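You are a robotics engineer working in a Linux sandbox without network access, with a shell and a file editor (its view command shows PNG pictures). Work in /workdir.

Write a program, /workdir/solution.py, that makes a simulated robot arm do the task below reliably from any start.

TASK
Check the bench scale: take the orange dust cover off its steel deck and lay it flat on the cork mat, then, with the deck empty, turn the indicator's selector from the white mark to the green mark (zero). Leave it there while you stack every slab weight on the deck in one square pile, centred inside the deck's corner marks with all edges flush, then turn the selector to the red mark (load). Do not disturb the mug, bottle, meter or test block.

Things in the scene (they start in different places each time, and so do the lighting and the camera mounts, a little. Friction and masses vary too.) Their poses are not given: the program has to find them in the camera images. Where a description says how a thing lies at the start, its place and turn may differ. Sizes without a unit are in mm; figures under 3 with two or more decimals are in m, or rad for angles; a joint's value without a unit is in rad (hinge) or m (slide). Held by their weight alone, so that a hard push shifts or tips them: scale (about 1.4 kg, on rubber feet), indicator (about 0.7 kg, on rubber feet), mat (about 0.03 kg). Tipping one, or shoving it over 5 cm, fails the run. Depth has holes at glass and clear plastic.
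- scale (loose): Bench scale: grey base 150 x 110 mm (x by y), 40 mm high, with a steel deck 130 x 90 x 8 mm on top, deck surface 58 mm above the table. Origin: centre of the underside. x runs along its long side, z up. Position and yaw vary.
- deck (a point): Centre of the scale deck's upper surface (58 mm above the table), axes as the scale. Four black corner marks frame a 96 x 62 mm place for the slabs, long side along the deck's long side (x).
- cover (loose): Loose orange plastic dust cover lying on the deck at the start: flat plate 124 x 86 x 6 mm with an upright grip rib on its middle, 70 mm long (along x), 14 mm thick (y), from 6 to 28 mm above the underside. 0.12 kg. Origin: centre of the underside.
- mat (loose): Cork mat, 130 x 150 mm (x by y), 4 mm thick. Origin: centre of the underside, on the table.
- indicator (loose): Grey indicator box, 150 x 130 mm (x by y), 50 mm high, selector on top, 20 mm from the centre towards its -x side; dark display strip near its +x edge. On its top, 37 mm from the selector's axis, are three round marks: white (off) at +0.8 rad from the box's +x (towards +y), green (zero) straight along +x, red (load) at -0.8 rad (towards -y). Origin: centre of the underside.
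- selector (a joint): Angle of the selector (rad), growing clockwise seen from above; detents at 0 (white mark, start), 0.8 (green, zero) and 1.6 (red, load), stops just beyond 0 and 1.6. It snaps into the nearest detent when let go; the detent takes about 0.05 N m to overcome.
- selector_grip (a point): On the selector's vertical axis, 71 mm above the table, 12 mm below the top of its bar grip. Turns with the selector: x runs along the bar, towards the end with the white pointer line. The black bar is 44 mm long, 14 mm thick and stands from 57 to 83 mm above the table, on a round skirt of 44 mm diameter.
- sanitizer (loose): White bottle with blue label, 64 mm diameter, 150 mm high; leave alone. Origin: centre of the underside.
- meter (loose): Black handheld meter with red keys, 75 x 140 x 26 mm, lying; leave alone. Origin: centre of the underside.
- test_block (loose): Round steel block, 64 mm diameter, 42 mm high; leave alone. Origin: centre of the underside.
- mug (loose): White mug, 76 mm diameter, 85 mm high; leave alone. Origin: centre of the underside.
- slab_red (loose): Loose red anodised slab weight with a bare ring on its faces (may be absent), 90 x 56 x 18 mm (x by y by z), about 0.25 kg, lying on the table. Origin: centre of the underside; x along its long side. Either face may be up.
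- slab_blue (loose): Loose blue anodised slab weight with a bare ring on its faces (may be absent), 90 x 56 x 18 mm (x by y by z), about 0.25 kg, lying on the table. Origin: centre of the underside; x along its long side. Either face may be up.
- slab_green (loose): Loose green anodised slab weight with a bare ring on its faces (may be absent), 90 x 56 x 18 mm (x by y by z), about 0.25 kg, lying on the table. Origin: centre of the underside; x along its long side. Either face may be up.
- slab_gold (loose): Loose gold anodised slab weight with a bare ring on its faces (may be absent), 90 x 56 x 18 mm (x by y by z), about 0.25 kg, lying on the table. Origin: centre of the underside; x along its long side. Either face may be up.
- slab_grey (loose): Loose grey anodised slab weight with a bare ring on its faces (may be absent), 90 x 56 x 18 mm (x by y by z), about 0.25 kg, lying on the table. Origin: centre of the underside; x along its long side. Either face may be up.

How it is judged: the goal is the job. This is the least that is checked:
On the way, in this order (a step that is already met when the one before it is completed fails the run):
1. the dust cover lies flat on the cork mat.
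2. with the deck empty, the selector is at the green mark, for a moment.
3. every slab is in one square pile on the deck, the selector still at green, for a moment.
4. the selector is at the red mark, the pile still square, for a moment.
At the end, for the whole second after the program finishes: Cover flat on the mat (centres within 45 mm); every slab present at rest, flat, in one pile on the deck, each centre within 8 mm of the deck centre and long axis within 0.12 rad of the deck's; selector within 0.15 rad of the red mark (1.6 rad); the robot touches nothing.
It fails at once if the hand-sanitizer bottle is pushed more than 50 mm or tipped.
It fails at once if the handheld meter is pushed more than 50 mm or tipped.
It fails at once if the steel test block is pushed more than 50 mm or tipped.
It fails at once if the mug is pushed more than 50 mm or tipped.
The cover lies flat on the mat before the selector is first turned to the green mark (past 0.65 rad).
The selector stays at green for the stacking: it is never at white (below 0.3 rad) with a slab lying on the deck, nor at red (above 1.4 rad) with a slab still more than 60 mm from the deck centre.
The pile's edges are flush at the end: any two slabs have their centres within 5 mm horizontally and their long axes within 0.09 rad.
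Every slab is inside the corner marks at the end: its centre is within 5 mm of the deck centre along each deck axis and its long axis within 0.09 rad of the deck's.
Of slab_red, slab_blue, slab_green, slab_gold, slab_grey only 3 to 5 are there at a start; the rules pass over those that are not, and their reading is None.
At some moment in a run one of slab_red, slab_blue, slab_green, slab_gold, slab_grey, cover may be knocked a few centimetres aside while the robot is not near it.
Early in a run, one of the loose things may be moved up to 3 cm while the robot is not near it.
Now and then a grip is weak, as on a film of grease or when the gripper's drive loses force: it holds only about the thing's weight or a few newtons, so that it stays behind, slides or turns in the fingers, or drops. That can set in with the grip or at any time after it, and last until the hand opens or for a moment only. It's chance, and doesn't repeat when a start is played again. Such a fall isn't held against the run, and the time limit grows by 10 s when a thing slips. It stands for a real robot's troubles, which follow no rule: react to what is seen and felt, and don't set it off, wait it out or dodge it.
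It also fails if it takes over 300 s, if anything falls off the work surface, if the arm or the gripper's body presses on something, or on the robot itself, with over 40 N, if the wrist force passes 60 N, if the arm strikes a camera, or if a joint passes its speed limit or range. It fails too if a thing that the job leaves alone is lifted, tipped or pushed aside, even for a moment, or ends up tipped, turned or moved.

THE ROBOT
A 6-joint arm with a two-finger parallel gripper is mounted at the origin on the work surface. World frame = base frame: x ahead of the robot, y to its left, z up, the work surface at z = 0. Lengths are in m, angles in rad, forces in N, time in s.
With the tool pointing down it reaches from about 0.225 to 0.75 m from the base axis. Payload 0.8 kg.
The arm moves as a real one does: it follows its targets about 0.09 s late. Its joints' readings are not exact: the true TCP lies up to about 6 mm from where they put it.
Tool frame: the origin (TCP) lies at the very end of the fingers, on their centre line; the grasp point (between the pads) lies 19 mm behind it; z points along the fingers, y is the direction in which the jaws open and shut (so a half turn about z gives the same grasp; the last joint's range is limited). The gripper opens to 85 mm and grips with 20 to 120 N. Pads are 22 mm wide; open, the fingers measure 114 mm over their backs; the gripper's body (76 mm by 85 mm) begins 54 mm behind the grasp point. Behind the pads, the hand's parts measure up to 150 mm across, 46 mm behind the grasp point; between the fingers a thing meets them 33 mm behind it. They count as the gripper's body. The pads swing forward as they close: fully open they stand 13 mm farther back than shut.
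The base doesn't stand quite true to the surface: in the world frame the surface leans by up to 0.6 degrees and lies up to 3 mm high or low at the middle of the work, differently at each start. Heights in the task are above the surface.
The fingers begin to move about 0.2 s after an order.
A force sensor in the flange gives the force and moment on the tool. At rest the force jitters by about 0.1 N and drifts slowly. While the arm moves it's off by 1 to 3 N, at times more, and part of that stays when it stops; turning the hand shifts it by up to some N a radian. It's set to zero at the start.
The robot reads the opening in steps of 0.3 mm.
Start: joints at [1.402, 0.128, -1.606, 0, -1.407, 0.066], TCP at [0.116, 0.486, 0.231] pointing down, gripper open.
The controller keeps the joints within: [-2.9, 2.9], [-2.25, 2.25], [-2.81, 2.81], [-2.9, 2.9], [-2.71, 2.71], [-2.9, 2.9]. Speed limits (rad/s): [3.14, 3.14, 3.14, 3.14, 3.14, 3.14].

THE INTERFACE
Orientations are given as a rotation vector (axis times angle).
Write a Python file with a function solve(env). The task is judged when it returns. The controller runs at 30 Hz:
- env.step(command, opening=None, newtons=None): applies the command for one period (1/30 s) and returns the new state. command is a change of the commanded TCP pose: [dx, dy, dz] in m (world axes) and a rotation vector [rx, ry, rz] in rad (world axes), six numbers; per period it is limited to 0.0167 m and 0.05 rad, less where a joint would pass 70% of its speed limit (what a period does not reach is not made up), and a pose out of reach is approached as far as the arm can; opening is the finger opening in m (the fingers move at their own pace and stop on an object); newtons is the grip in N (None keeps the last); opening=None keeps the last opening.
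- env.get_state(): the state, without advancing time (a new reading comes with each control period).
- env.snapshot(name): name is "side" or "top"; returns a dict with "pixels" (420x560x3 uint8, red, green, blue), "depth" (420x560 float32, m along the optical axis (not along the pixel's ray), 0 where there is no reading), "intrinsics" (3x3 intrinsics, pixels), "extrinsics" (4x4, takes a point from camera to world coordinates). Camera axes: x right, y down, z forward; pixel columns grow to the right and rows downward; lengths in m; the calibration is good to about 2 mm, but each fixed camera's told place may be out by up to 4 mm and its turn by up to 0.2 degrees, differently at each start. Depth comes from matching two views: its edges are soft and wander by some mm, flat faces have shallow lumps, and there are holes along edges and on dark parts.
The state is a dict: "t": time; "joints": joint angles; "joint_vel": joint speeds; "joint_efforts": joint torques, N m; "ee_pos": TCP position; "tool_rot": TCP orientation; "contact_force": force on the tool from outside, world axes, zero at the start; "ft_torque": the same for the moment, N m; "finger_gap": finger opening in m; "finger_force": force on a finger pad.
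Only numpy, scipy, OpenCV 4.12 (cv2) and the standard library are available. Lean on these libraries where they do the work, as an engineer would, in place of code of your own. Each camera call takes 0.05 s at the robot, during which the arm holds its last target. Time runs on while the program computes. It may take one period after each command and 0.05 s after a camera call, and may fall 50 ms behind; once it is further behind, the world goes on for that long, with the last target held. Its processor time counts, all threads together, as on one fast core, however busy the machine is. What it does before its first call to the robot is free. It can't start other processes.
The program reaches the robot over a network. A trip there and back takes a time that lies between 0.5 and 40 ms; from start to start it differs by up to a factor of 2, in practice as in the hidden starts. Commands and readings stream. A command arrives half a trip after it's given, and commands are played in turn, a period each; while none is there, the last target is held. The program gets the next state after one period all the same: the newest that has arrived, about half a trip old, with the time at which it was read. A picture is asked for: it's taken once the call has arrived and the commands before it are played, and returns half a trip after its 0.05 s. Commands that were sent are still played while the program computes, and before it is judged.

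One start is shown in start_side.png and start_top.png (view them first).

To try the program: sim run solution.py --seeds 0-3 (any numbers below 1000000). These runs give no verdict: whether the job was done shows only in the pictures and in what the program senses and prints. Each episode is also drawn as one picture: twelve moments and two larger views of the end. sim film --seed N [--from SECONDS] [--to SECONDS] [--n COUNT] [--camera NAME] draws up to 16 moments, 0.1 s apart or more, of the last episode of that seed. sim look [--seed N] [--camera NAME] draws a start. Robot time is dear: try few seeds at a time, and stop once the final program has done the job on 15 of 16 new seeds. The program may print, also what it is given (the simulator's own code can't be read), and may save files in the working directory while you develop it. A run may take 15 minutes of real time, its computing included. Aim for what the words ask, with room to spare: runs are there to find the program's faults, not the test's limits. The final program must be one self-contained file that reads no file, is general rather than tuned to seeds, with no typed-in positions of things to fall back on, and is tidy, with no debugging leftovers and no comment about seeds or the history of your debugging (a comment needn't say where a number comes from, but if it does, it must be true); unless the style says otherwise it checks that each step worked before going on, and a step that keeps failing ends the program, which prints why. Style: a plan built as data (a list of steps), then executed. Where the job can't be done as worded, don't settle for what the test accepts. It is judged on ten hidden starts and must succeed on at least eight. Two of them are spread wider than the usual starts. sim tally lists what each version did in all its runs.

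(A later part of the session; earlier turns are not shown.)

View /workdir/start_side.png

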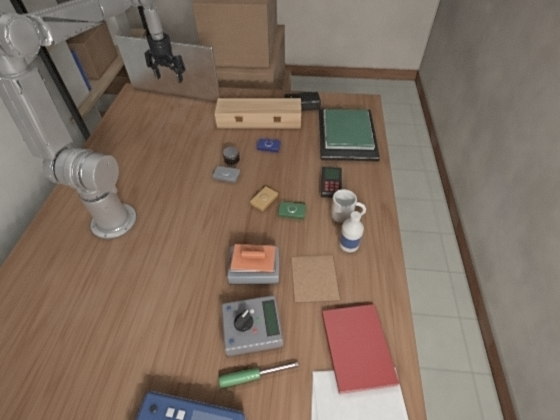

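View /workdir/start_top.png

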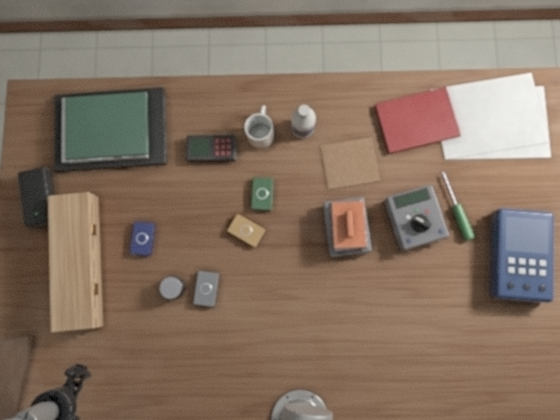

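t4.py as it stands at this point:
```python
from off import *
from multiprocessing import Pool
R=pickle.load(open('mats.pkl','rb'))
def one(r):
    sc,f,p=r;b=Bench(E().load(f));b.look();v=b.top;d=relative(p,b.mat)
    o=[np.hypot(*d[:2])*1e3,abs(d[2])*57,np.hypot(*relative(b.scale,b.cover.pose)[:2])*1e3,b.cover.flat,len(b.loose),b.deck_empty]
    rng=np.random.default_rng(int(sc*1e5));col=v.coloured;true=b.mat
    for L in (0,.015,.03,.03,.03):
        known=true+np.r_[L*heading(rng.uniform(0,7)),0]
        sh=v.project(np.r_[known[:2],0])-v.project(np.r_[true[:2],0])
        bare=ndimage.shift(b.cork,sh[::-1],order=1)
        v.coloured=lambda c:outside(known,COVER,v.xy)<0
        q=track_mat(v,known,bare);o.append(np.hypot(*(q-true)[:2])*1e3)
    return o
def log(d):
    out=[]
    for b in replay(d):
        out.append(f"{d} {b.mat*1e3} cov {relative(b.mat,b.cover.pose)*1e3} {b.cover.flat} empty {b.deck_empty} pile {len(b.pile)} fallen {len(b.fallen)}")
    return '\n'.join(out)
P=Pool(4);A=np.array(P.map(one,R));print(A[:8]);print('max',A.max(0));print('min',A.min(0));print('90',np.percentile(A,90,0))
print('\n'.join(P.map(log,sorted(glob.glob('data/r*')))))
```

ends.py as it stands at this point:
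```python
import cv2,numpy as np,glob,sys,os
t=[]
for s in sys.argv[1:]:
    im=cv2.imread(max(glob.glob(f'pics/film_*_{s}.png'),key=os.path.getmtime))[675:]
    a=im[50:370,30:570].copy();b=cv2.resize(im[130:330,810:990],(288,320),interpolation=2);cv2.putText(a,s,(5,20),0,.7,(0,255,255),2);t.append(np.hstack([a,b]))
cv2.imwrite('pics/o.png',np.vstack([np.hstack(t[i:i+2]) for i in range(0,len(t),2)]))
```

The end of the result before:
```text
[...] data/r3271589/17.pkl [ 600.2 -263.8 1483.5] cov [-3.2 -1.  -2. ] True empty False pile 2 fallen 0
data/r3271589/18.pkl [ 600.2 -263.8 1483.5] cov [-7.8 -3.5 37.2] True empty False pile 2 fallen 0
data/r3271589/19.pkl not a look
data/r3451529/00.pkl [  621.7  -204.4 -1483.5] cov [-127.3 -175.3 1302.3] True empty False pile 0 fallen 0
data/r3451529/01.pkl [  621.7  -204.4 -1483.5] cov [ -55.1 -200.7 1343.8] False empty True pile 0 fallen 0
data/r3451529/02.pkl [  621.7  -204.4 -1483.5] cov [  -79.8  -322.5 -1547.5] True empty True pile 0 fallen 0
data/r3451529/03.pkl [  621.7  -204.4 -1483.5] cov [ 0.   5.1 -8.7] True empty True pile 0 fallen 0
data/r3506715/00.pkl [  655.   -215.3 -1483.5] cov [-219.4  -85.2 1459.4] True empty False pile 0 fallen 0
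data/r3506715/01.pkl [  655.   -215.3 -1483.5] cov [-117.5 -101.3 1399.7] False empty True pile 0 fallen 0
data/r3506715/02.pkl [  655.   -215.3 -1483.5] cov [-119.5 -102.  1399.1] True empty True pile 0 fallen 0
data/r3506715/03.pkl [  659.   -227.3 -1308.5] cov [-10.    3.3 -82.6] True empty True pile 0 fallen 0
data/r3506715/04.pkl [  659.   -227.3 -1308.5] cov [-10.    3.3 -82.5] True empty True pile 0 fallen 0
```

```bash
cd /workdir && python3 t4.py 2>&1 | head -11 | tail -3; sim run solution.py --seeds 201,204 2>&1 | tail -70; python3 ends.py 201 204
```

View /workdir/pics/o.png

```text
max [4.  0.  5.7 1.  5.  0.  0.  4.5 4.9 5.2 4.2]
min [0.  0.  0.  1.  3.  0.  0.  0.6 0.5 0.5 0.5]
90 [4.  0.  5.7 1.  5.  0.  0.  3.6 3.6 3.4 3.3]
seed 201: ran (124.8 s, 9.13 s of it while the program computed)
  peaks (forces smoothed over 0.04 s; joint_speed as a share of its limit): {'wrist_N': 8.7, 'joint_speed': 0.52}
  printed:
      0.1 s: lay the cover on the mat
     23.1 s: turn the selector to green
     41.8 s: stack slab 1
     61.8 s: stack slab 2
     82.2 s: stack slab 3
    103.4 s: turn the selector to red
    Done. Offsets from the deck (mm, mm, mrad): gold 0.7 0.2 -1; green -0.4 0.4 -2; red 1.4 0.4 -5
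seed 204: ran (139.81 s, 11.48 s of it while the program computed)
  peaks (forces smoothed over 0.04 s; joint_speed as a share of its limit): {'wrist_N': 7.93, 'joint_speed': 0.52}
  printed:
      0.1 s: lay the cover on the mat
     21.5 s: turn the selector to green
     39.5 s: stack slab 1
     57.8 s: stack slab 2
     76.8 s: stack slab 3
    100.9 s: stack slab 4
    119.4 s: turn the selector to red
    Done. Offsets from the deck (mm, mm, mrad): gold 1.2 -0.1 -6; blue -0.6 -0.0 -4; red -0.5 0.7 20; green 0.3 0.3 -1
seed 201 drawn, picture: /workdir/pics/film_107_201.png
seed 204 drawn, picture: /workdir/pics/film_107_204.png
2 run
```

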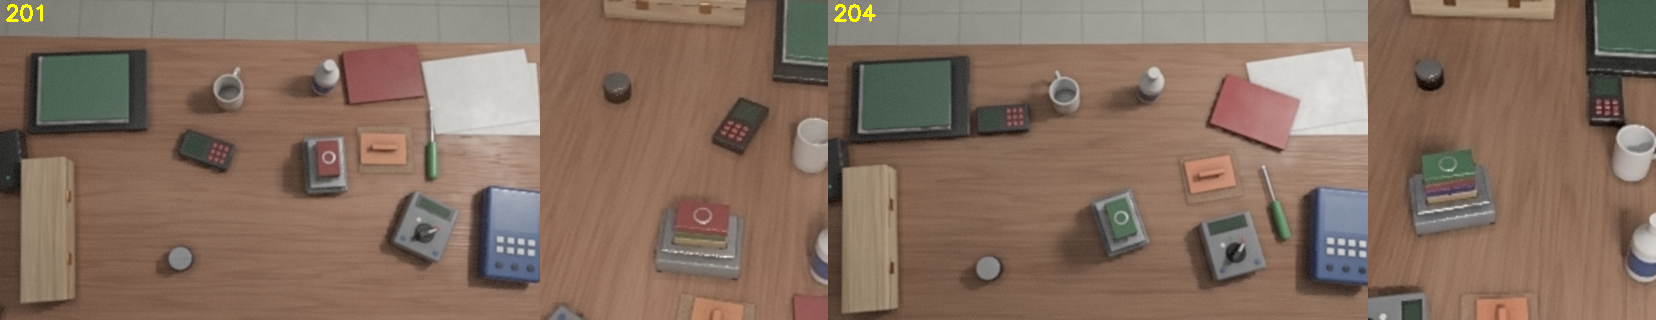

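```bash
cd /workdir && sim run solution.py --seeds 400-403 2>&1 | grep -v drawn; python3 ends.py 400 401 402 403
```

View /workdir/pics/o.png

```text
seed 400: ran (160.24 s, 13.88 s of it while the program computed)
  peaks (forces smoothed over 0.04 s; joint_speed as a share of its limit): {'wrist_N': 7.6, 'joint_speed': 0.55}
  printed:
      0.1 s: lay the cover on the mat
     20.7 s: turn the selector to green
     40.1 s: stack slab 1
     60.6 s: stack slab 1
     75.6 s: stack slab 1
     87.9 s: stack slab 2
    107.4 s: stack slab 3
    126.3 s: stack slab 3
    138.5 s: turn the selector to red
    Done. Offsets from the deck (mm, mm, mrad): blue 0.8 -0.1 -2; grey -0.3 -0.5 13; red 0.7 0.3 -6
seed 401: ran (131.94 s, 9.29 s of it while the program computed)
  peaks (forces smoothed over 0.04 s; joint_speed as a share of its limit): {'wrist_N': 9.38, 'joint_speed': 0.55}
  printed:
      0.1 s: lay the cover on the mat
     21.7 s: turn the selector to green
     41.1 s: stack slab 1
     60.9 s: stack slab 2
     79.9 s: stack slab 3
     98.6 s: stack slab 3
    111.1 s: turn the selector to red
    Done. Offsets from the deck (mm, mm, mrad): green -0.3 -1.5 -4; red 0.1 0.6 -4; blue 0.4 0.0 1
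seed 402: ran (165.63 s, 15.03 s of it while the program computed)
  peaks (forces smoothed over 0.04 s; joint_speed as a share of its limit): {'wrist_N': 9.54, 'joint_speed': 0.43}
  printed:
      0.1 s: lay the cover on the mat
     20.9 s: turn the selector to green
     40.9 s: stack slab 1
     60.1 s: stack slab 1
     72.5 s: stack slab 2
     94.0 s: stack slab 3
    112.0 s: stack slab 4
    131.2 s: stack slab 4
    143.1 s: turn the selector to red
    Done. Offsets from the deck (mm, mm, mrad): red 0.4 -0.2 -1; green 0.5 -0.1 5; grey 0.7 -0.3 -7; blue 0.1 -0.0 2
seed 403: ran (138.96 s, 11.89 s of it while the program computed)
  peaks (forces smoothed over 0.04 s; joint_speed as a share of its limit): {'wrist_N': 8.33, 'joint_speed': 0.55}
  printed:
      0.1 s: lay the cover on the mat
     20.2 s: turn the selector to green
     39.7 s: stack slab 1
      poor grip: 15 N at 56 mm
     60.5 s: stack slab 2
     81.0 s: stack slab 3
     99.0 s: stack slab 4
      blue: may have shifted in the fingers
    117.3 s: turn the selector to red
    Done. Offsets from the deck (mm, mm, mrad): green 0.0 -0.1 9; red 1.2 0.6 -11; grey 0.9 -0.6 -1; blue 0.6 0.8 -4
4 run
```

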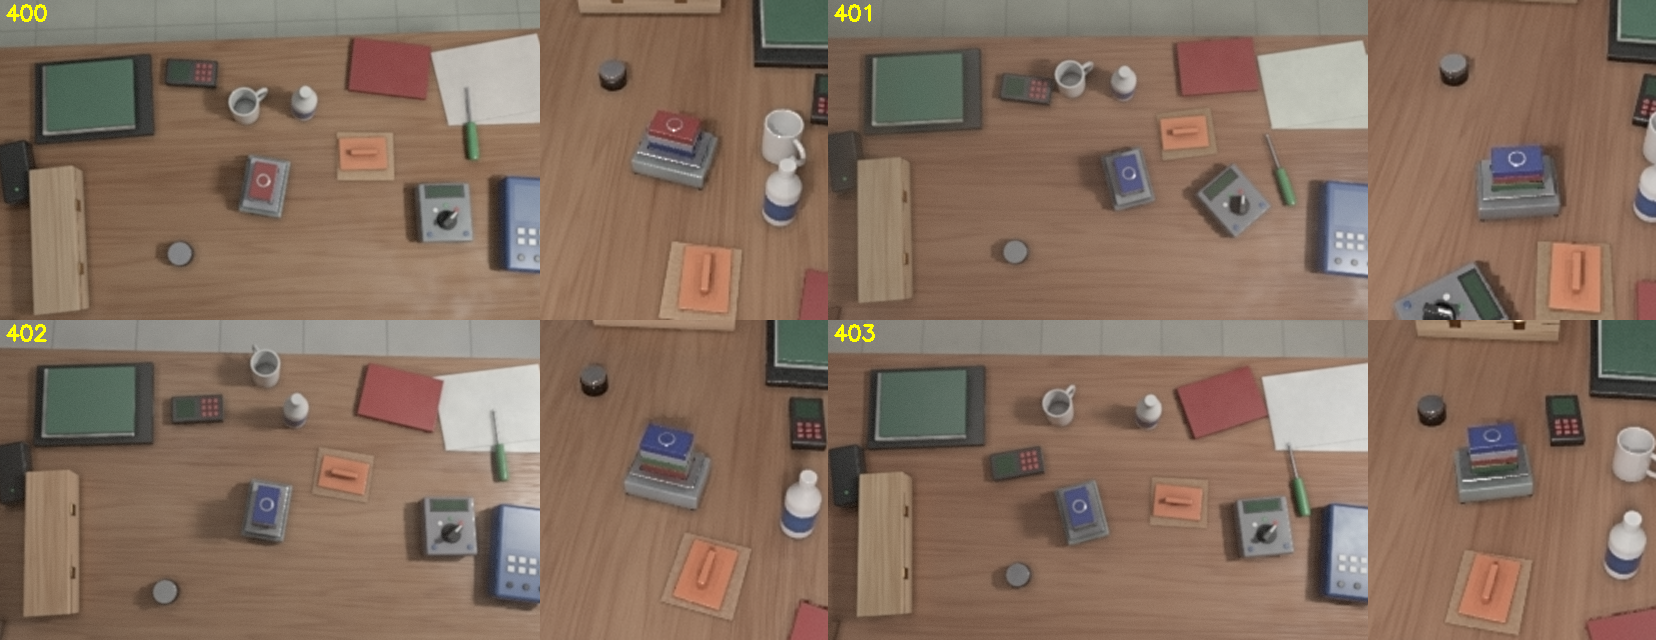

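```bash
cd /workdir && sim run solution.py --seeds 404-407 2>&1 | grep -v drawn; python3 ends.py 404 405 406 407; sim tally | tail -12
```

View /workdir/pics/o.png

```text
seed 404: ran (133.1 s, 10.75 s of it while the program computed)
  peaks (forces smoothed over 0.04 s; joint_speed as a share of its limit): {'wrist_N': 9.35, 'joint_speed': 0.4}
  printed:
      0.1 s: lay the cover on the mat
     21.9 s: turn the selector to green
     40.2 s: stack slab 1
     59.7 s: stack slab 1
     73.0 s: stack slab 2
     91.8 s: stack slab 3
    112.1 s: turn the selector to red
    Done. Offsets from the deck (mm, mm, mrad): gold 0.0 -0.2 -3; red 0.5 0.4 3; green -0.3 -0.0 -5
seed 405: ran (142.28 s, 11.73 s of it while the program computed)
  peaks (forces smoothed over 0.04 s; joint_speed as a share of its limit): {'wrist_N': 9.3, 'joint_speed': 0.51}
  printed:
      0.1 s: lay the cover on the mat
     23.0 s: turn the selector to green
     41.5 s: stack slab 1
     61.4 s: stack slab 2
     80.8 s: stack slab 3
    101.0 s: stack slab 4
      red: may have shifted in the fingers
    121.6 s: turn the selector to red
    Done. Offsets from the deck (mm, mm, mrad): blue 1.3 -0.2 -2; grey 1.0 -0.6 7; gold 1.0 0.1 -1; red -1.3 0.7 1
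seed 406: ran (206.13 s, 17.38 s of it while the program computed)
  peaks (forces smoothed over 0.04 s; joint_speed as a share of its limit): {'wrist_N': 11.25, 'joint_speed': 0.44}
  printed:
      0.1 s: lay the cover on the mat
     21.9 s: turn the selector to green
      the bench has changed since it was checked
     39.3 s: lay the cover on the mat
     58.0 s: turn the selector to green
     76.9 s: stack slab 1
     97.1 s: stack slab 1
    110.5 s: stack slab 2
    129.0 s: stack slab 2
      gold: may have shifted in the fingers
    142.2 s: stack slab 3
    163.7 s: stack slab 4
    185.1 s: turn the selector to red
    Done. Offsets from the deck (mm, mm, mrad): red 0.8 -0.1 -3; gold 0.8 -0.0 -4; grey 0.5 -0.2 5; green 0.6 -0.1 13
seed 407: ran (206.12 s, 17.42 s of it while the program computed)
  peaks (forces smoothed over 0.04 s; joint_speed as a share of its limit): {'wrist_N': 8.68, 'joint_speed': 0.41}
  printed:
      0.1 s: lay the cover on the mat
     21.5 s: turn the selector to green
     40.0 s: stack slab 1
     59.7 s: stack slab 1
      it slipped out of the fingers
     70.7 s: stack slab 1
      poor grip: 6 N at 56 mm
     88.1 s: stack slab 1
    100.8 s: stack slab 2
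    120.3 s: stack slab 2
    132.9 s: stack slab 3
    151.5 s: stack slab 4
    172.5 s: stack slab 4
    185.0 s: turn the selector to red
    Done. Offsets from the deck (mm, mm, mrad): gold 0.6 0.1 7; grey 0.6 -0.3 7; red 1.5 0.4 3; green 0.4 0.2 1
4 run
version 5, drop.py: 4 runs, on seeds 5-8; peak wrist force 10 N, highest fall 103 mm, largest shift of a thing to be left alone 0 mm
version 6, drop.py: 4 runs, on seeds 0,7,10,12; peak wrist force 14 N, highest fall 80 mm, largest shift of a thing to be left alone 13 mm
version 7, dev.py: 4 runs, on seeds 7,9-11; peak wrist force 11 N, highest fall 0 mm, largest shift of a thing to be left alone 0 mm
version 8, drop.py: 3 runs, on seeds 6,13-14; peak wrist force 7 N, highest fall 0 mm, largest shift of a thing to be left alone 0 mm
version 9, drop.py: 2 runs, on seeds 6,13; peak wrist force 9 N, highest fall 38 mm, largest shift of a thing to be left alone 0 mm
version 10, drop.py: 2 runs, on seeds 13-14; peak wrist force 14 N, highest fall 52 mm, largest shift of a thing to be left alone 0 mm
version 11, solution.py: 4 runs, on seeds 100-103; peak wrist force 11 N, highest fall 0 mm, largest shift of a thing to be left alone 0 mm
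version 12, dev.py: 1 runs, on seeds 100; peak wrist force 11 N, highest fall 0 mm, largest shift of a thing to be left alone 0 mm
version 13, solution.py: 8 runs, on seeds 200-207; peak wrist force 10 N, highest fall 0 mm, largest shift of a thing to be left alone 2 mm
version 14, cap.py: 60 runs, on seeds 300-359; peak wrist force 0 N, highest fall 0 mm, largest shift of a thing to be left alone 0 mm
version 15, x.py: 2 runs, on seeds 201,204; peak wrist force 7 N, highest fall 0 mm, largest shift of a thing to be left alone 0 mm
version 16, solution.py as it stands: 10 runs, on seeds 201,204,400-407; peak wrist force 11 N, highest fall 0 mm, largest shift of a thing to be left alone 2 mm
```

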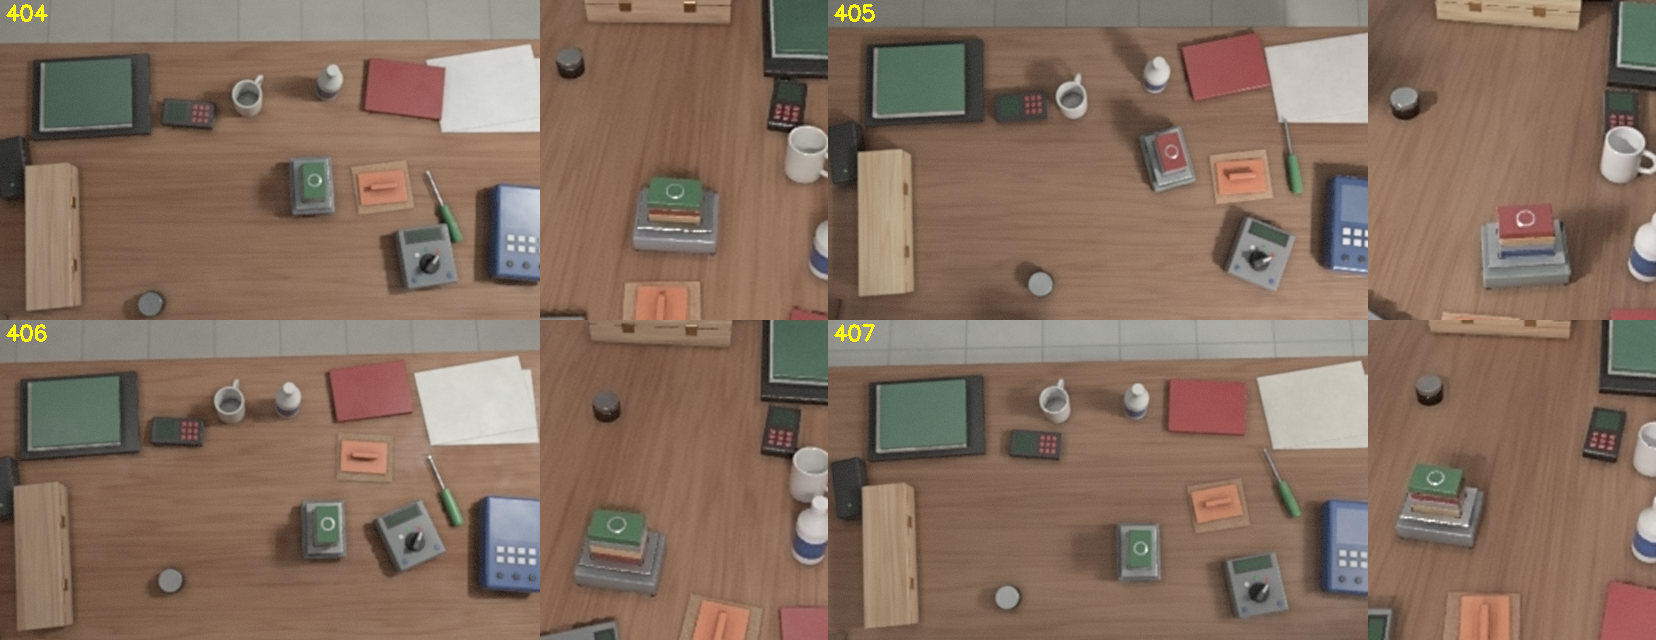

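```bash
cd /workdir && sim film --seed 204 --from 20 --to 95 --n 16 --camera top | tee /tmp/f.txt; cp $(grep -o '/workdir/[^ ]*png' /tmp/f.txt | tail -1) pics/f.png; sim run solution.py --seeds 408-411 2>&1 | grep -v drawn; python3 ends.py 408 409 410 411
```

View /workdir/pics/f.png

View /workdir/pics/o.png

```text
picture: /workdir/pics/part_2_204.png
seed 408: ran (196.95 s, 18.61 s of it while the program computed)
  peaks (forces smoothed over 0.04 s; joint_speed as a share of its limit): {'wrist_N': 10.06, 'joint_speed': 0.46}
  printed:
      0.1 s: lay the cover on the mat
     21.9 s: turn the selector to green
     41.4 s: stack slab 1
     63.4 s: stack slab 1
     77.3 s: stack slab 2
      grey: may have shifted in the fingers
     96.3 s: stack slab 2
    110.3 s: stack slab 3
    130.9 s: stack slab 4
    153.6 s: stack slab 5
    174.2 s: turn the selector to red
    Done. Offsets from the deck (mm, mm, mrad): gold 0.2 -0.0 -1; grey 0.4 -1.1 -5; blue 0.2 -0.5 -7; green -0.7 -0.0 -10; red 0.9 0.4 2
seed 409: ran (117.9 s, 9.32 s of it while the program computed)
  peaks (forces smoothed over 0.04 s; joint_speed as a share of its limit): {'wrist_N': 8.47, 'joint_speed': 0.43}
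  printed:
      0.1 s: lay the cover on the mat
     21.8 s: turn the selector to green
     41.0 s: stack slab 1
     60.2 s: stack slab 2
     77.9 s: stack slab 3
     96.5 s: turn the selector to red
    Done. Offsets from the deck (mm, mm, mrad): red 0.0 -0.4 1; grey 0.8 -0.9 7; green 0.7 0.5 15
seed 410: ran (174.57 s, 13.73 s of it while the program computed)
  peaks (forces smoothed over 0.04 s; joint_speed as a share of its limit): {'wrist_N': 14.12, 'joint_speed': 0.47}
  printed:
      0.1 s: lay the cover on the mat
     20.6 s: turn the selector to green
     38.4 s: stack slab 1
     59.2 s: stack slab 2
     78.2 s: stack slab 1
      blue: lifting it clear
      poor grip: 4 N at -0 mm
      poor grip: 4 N at 0 mm
      the fingers got no firm grip
     92.1 s: stack slab 1
    106.6 s: stack slab 2
      grey: may have shifted in the fingers
    124.5 s: stack slab 2
    136.5 s: stack slab 3
    154.7 s: turn the selector to red
    Done. Offsets from the deck (mm, mm, mrad): gold 0.1 1.7 0; grey 0.7 -1.2 -4; blue -1.1 0.2 -2
seed 411: ran (168.73 s, 15.59 s of it while the program computed)
  peaks (forces smoothed over 0.04 s; joint_speed as a share of its limit): {'wrist_N': 8.71, 'joint_speed': 0.5}
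  printed:
      0.1 s: lay the cover on the mat
     21.1 s: turn the selector to green
     38.9 s: stack slab 1
      blue: may have shifted in the fingers
     57.0 s: stack slab 2
     75.3 s: stack slab 3
     94.7 s: stack slab 4
    115.7 s: stack slab 5
    135.4 s: stack slab 5
    147.6 s: turn the selector to red
    Done. Offsets from the deck (mm, mm, mrad): blue 1.0 1.3 -6; gold -0.3 1.4 -4; red -0.5 0.3 -4; green -0.4 0.3 2; grey 0.4 -1.2 -3
4 run
```

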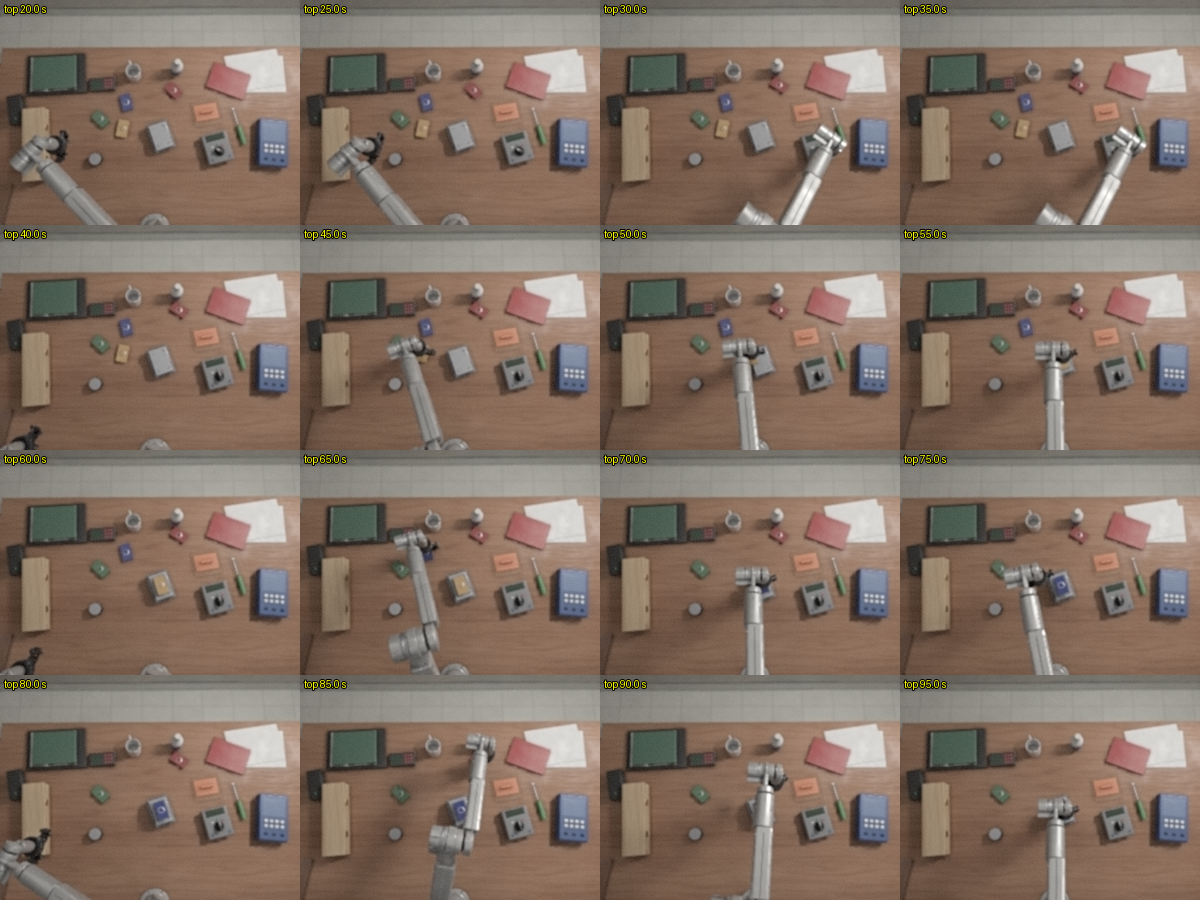

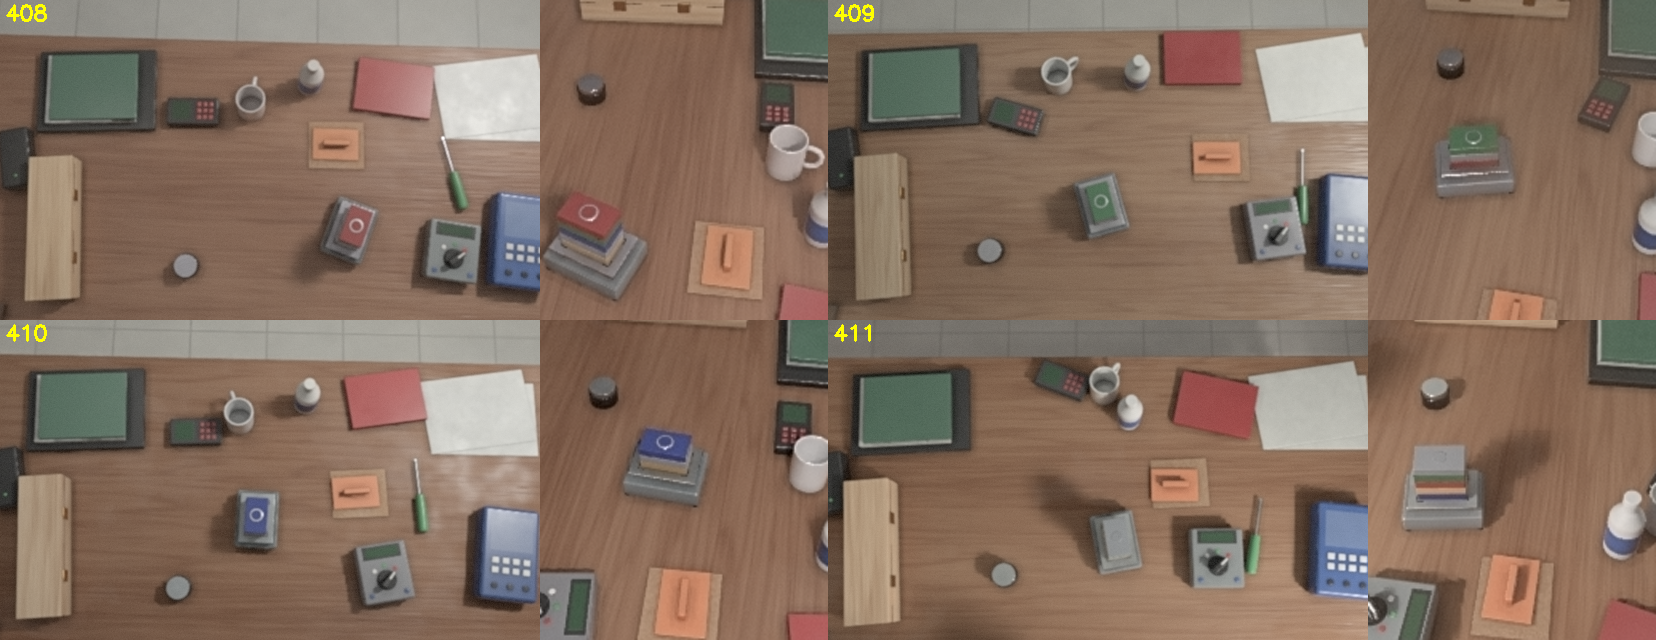

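```bash
cd /workdir && sim film --seed 410 --from 73 --to 95.5 --n 16 --camera side | tee /tmp/f.txt; cp $(grep -o '/workdir/[^ ]*png' /tmp/f.txt | tail -1) pics/f.png
```

View /workdir/pics/f.png

```text
picture: /workdir/pics/part_3_410.png
```

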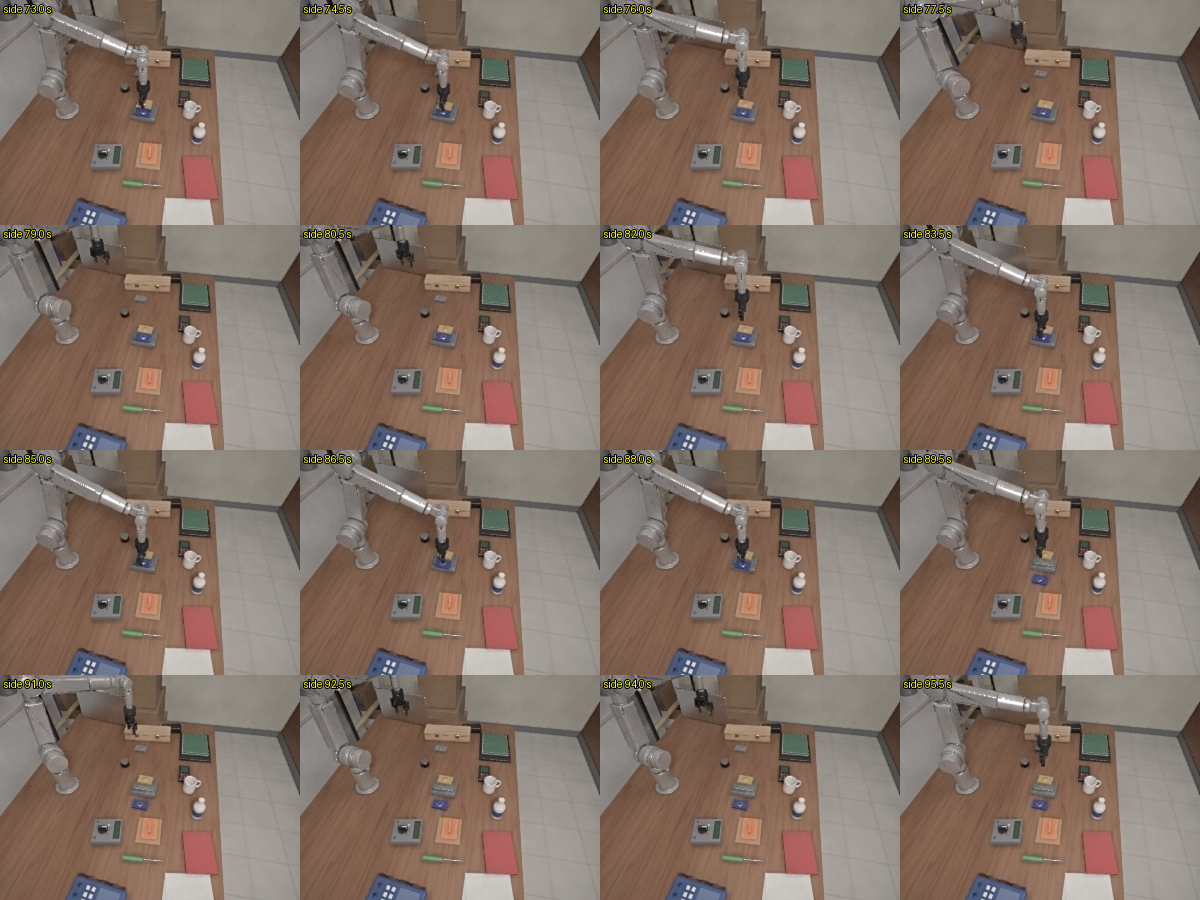

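```bash
cd /workdir && sim run solution.py --seeds 412-415 2>&1 | grep -v drawn; python3 ends.py 412 413 414 415; sim tally | tail -1
```

View /workdir/pics/o.png

```text
seed 412: ran (176.47 s, 13.63 s of it while the program computed)
  peaks (forces smoothed over 0.04 s; joint_speed as a share of its limit): {'wrist_N': 9.03, 'joint_speed': 0.46}
  printed:
      0.1 s: lay the cover on the mat
     21.8 s: lay the cover on the mat
     41.4 s: turn the selector to green
     58.6 s: stack slab 1
     77.9 s: stack slab 1
     90.4 s: stack slab 2
    112.3 s: stack slab 2
    124.9 s: stack slab 2
    137.4 s: stack slab 3
    156.8 s: turn the selector to red
    Done. Offsets from the deck (mm, mm, mrad): blue 0.5 -0.1 -6; red 0.5 1.0 -4; gold -1.3 0.5 -3
seed 413: ran (150.2 s, 13.1 s of it while the program computed)
  peaks (forces smoothed over 0.04 s; joint_speed as a share of its limit): {'wrist_N': 9.54, 'joint_speed': 0.4}
  printed:
      0.1 s: lay the cover on the mat
     21.3 s: turn the selector to green
     39.6 s: stack slab 1
     59.1 s: stack slab 2
      it slipped out of the fingers
     70.6 s: stack slab 2
     89.2 s: stack slab 3
    109.1 s: stack slab 4
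    129.2 s: turn the selector to red
    Done. Offsets from the deck (mm, mm, mrad): gold 0.8 0.4 -10; green -0.3 -0.0 -3; blue -0.3 -0.1 -6; grey 0.7 -0.3 -11
seed 414: ran (150.48 s, 12.57 s of it while the program computed)
  peaks (forces smoothed over 0.04 s; joint_speed as a share of its limit): {'wrist_N': 8.27, 'joint_speed': 0.5}
  printed:
      0.1 s: lay the cover on the mat
     21.8 s: turn the selector to green
     40.2 s: stack slab 1
      it moved while the arm was on its way
     49.9 s: stack slab 1
     70.0 s: stack slab 2
     89.6 s: stack slab 3
    108.5 s: stack slab 4
    129.7 s: turn the selector to red
    Done. Offsets from the deck (mm, mm, mrad): blue -0.2 -0.1 -7; red 1.3 0.2 -22; grey 1.0 0.3 3; gold -1.0 -0.3 -2
seed 415: ran (180.87 s, 14.4 s of it while the program computed)
  peaks (forces smoothed over 0.04 s; joint_speed as a share of its limit): {'wrist_N': 8.75, 'joint_speed': 0.48}
  printed:
      0.1 s: lay the cover on the mat
     21.9 s: turn the selector to green
      the bench has changed since it was checked
     38.5 s: lay the cover on the mat
     57.5 s: turn the selector to green
     75.2 s: stack slab 1
     97.4 s: stack slab 1
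    109.8 s: stack slab 2
    130.2 s: stack slab 3
      it slipped out of the fingers
    141.3 s: stack slab 3
    160.9 s: turn the selector to red
    Done. Offsets from the deck (mm, mm, mrad): gold 0.1 -0.3 1; grey 0.2 -0.5 -8; red -0.2 0.0 -4
4 run
version 16, solution.py as it stands: 18 runs, on seeds 201,204,400-415; peak wrist force 14 N, highest fall 6 mm, largest shift of a thing to be left alone 2 mm
```

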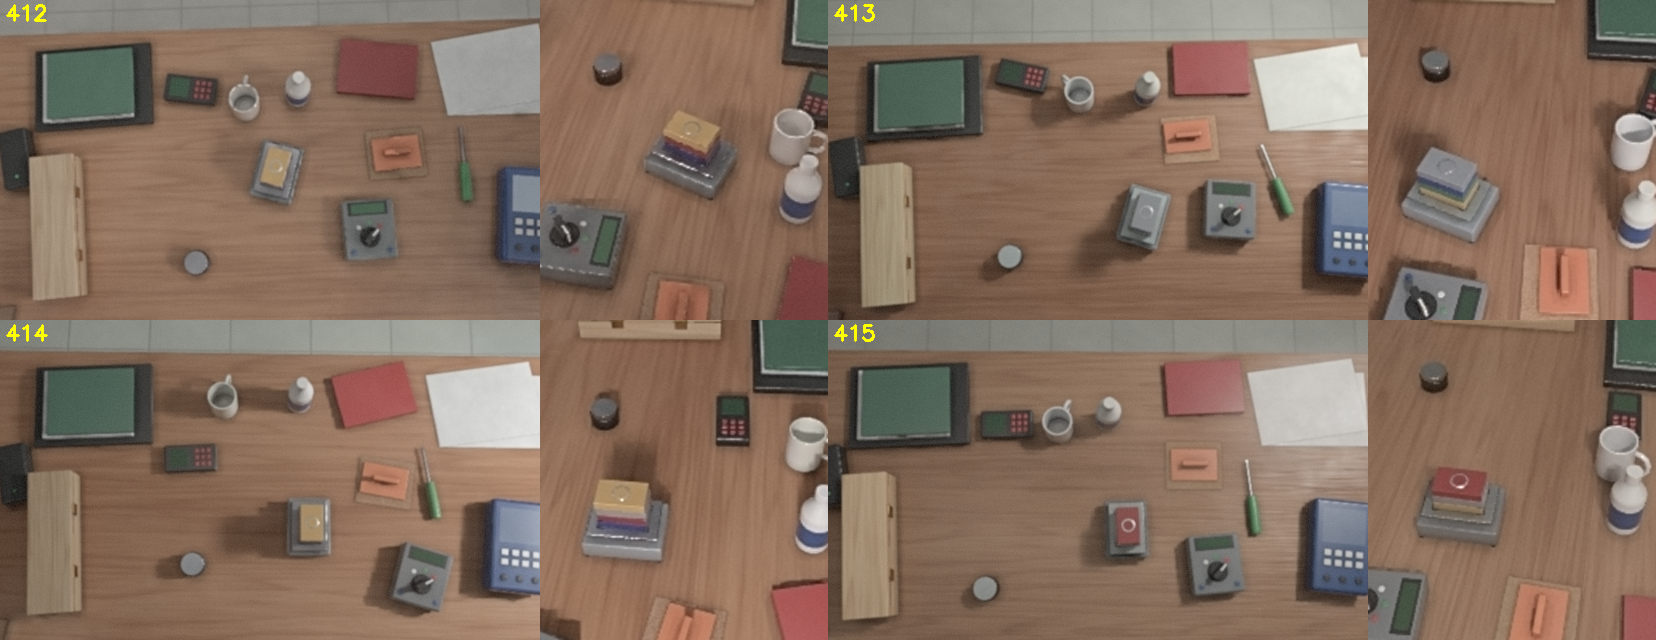

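```bash
cd /workdir && grep -nEi "seed|pickle|open\(|imwrite|debug|todo" solution.py; awk 'length>100' solution.py; wc -l solution.py; python3 - <<'E'
import ast,re
s=open('solution.py').read();t=ast.parse(s)
n={x.name for x in ast.walk(t) if isinstance(x,(ast.FunctionDef,ast.ClassDef))}|{x.id for x in ast.walk(t) if isinstance(x,ast.Name)}|{a.asname or a.name for x in ast.walk(t) if isinstance(x,(ast.Import,ast.ImportFrom)) for a in x.names}
import builtins
print([k for k in n if len(re.findall(r'\b'+k+r'\b',s))<2 and not hasattr(builtins,k)])
E
sim tally | head -5
```

```text
1423 solution.py
[]
versions 1-4: 11 runs
version 5, drop.py: 4 runs, on seeds 5-8; peak wrist force 10 N, highest fall 103 mm, largest shift of a thing to be left alone 0 mm
version 6, drop.py: 4 runs, on seeds 0,7,10,12; peak wrist force 14 N, highest fall 80 mm, largest shift of a thing to be left alone 13 mm
version 7, dev.py: 4 runs, on seeds 7,9-11; peak wrist force 11 N, highest fall 0 mm, largest shift of a thing to be left alone 0 mm
version 8, drop.py: 3 runs, on seeds 6,13-14; peak wrist force 7 N, highest fall 0 mm, largest shift of a thing to be left alone 0 mm
```

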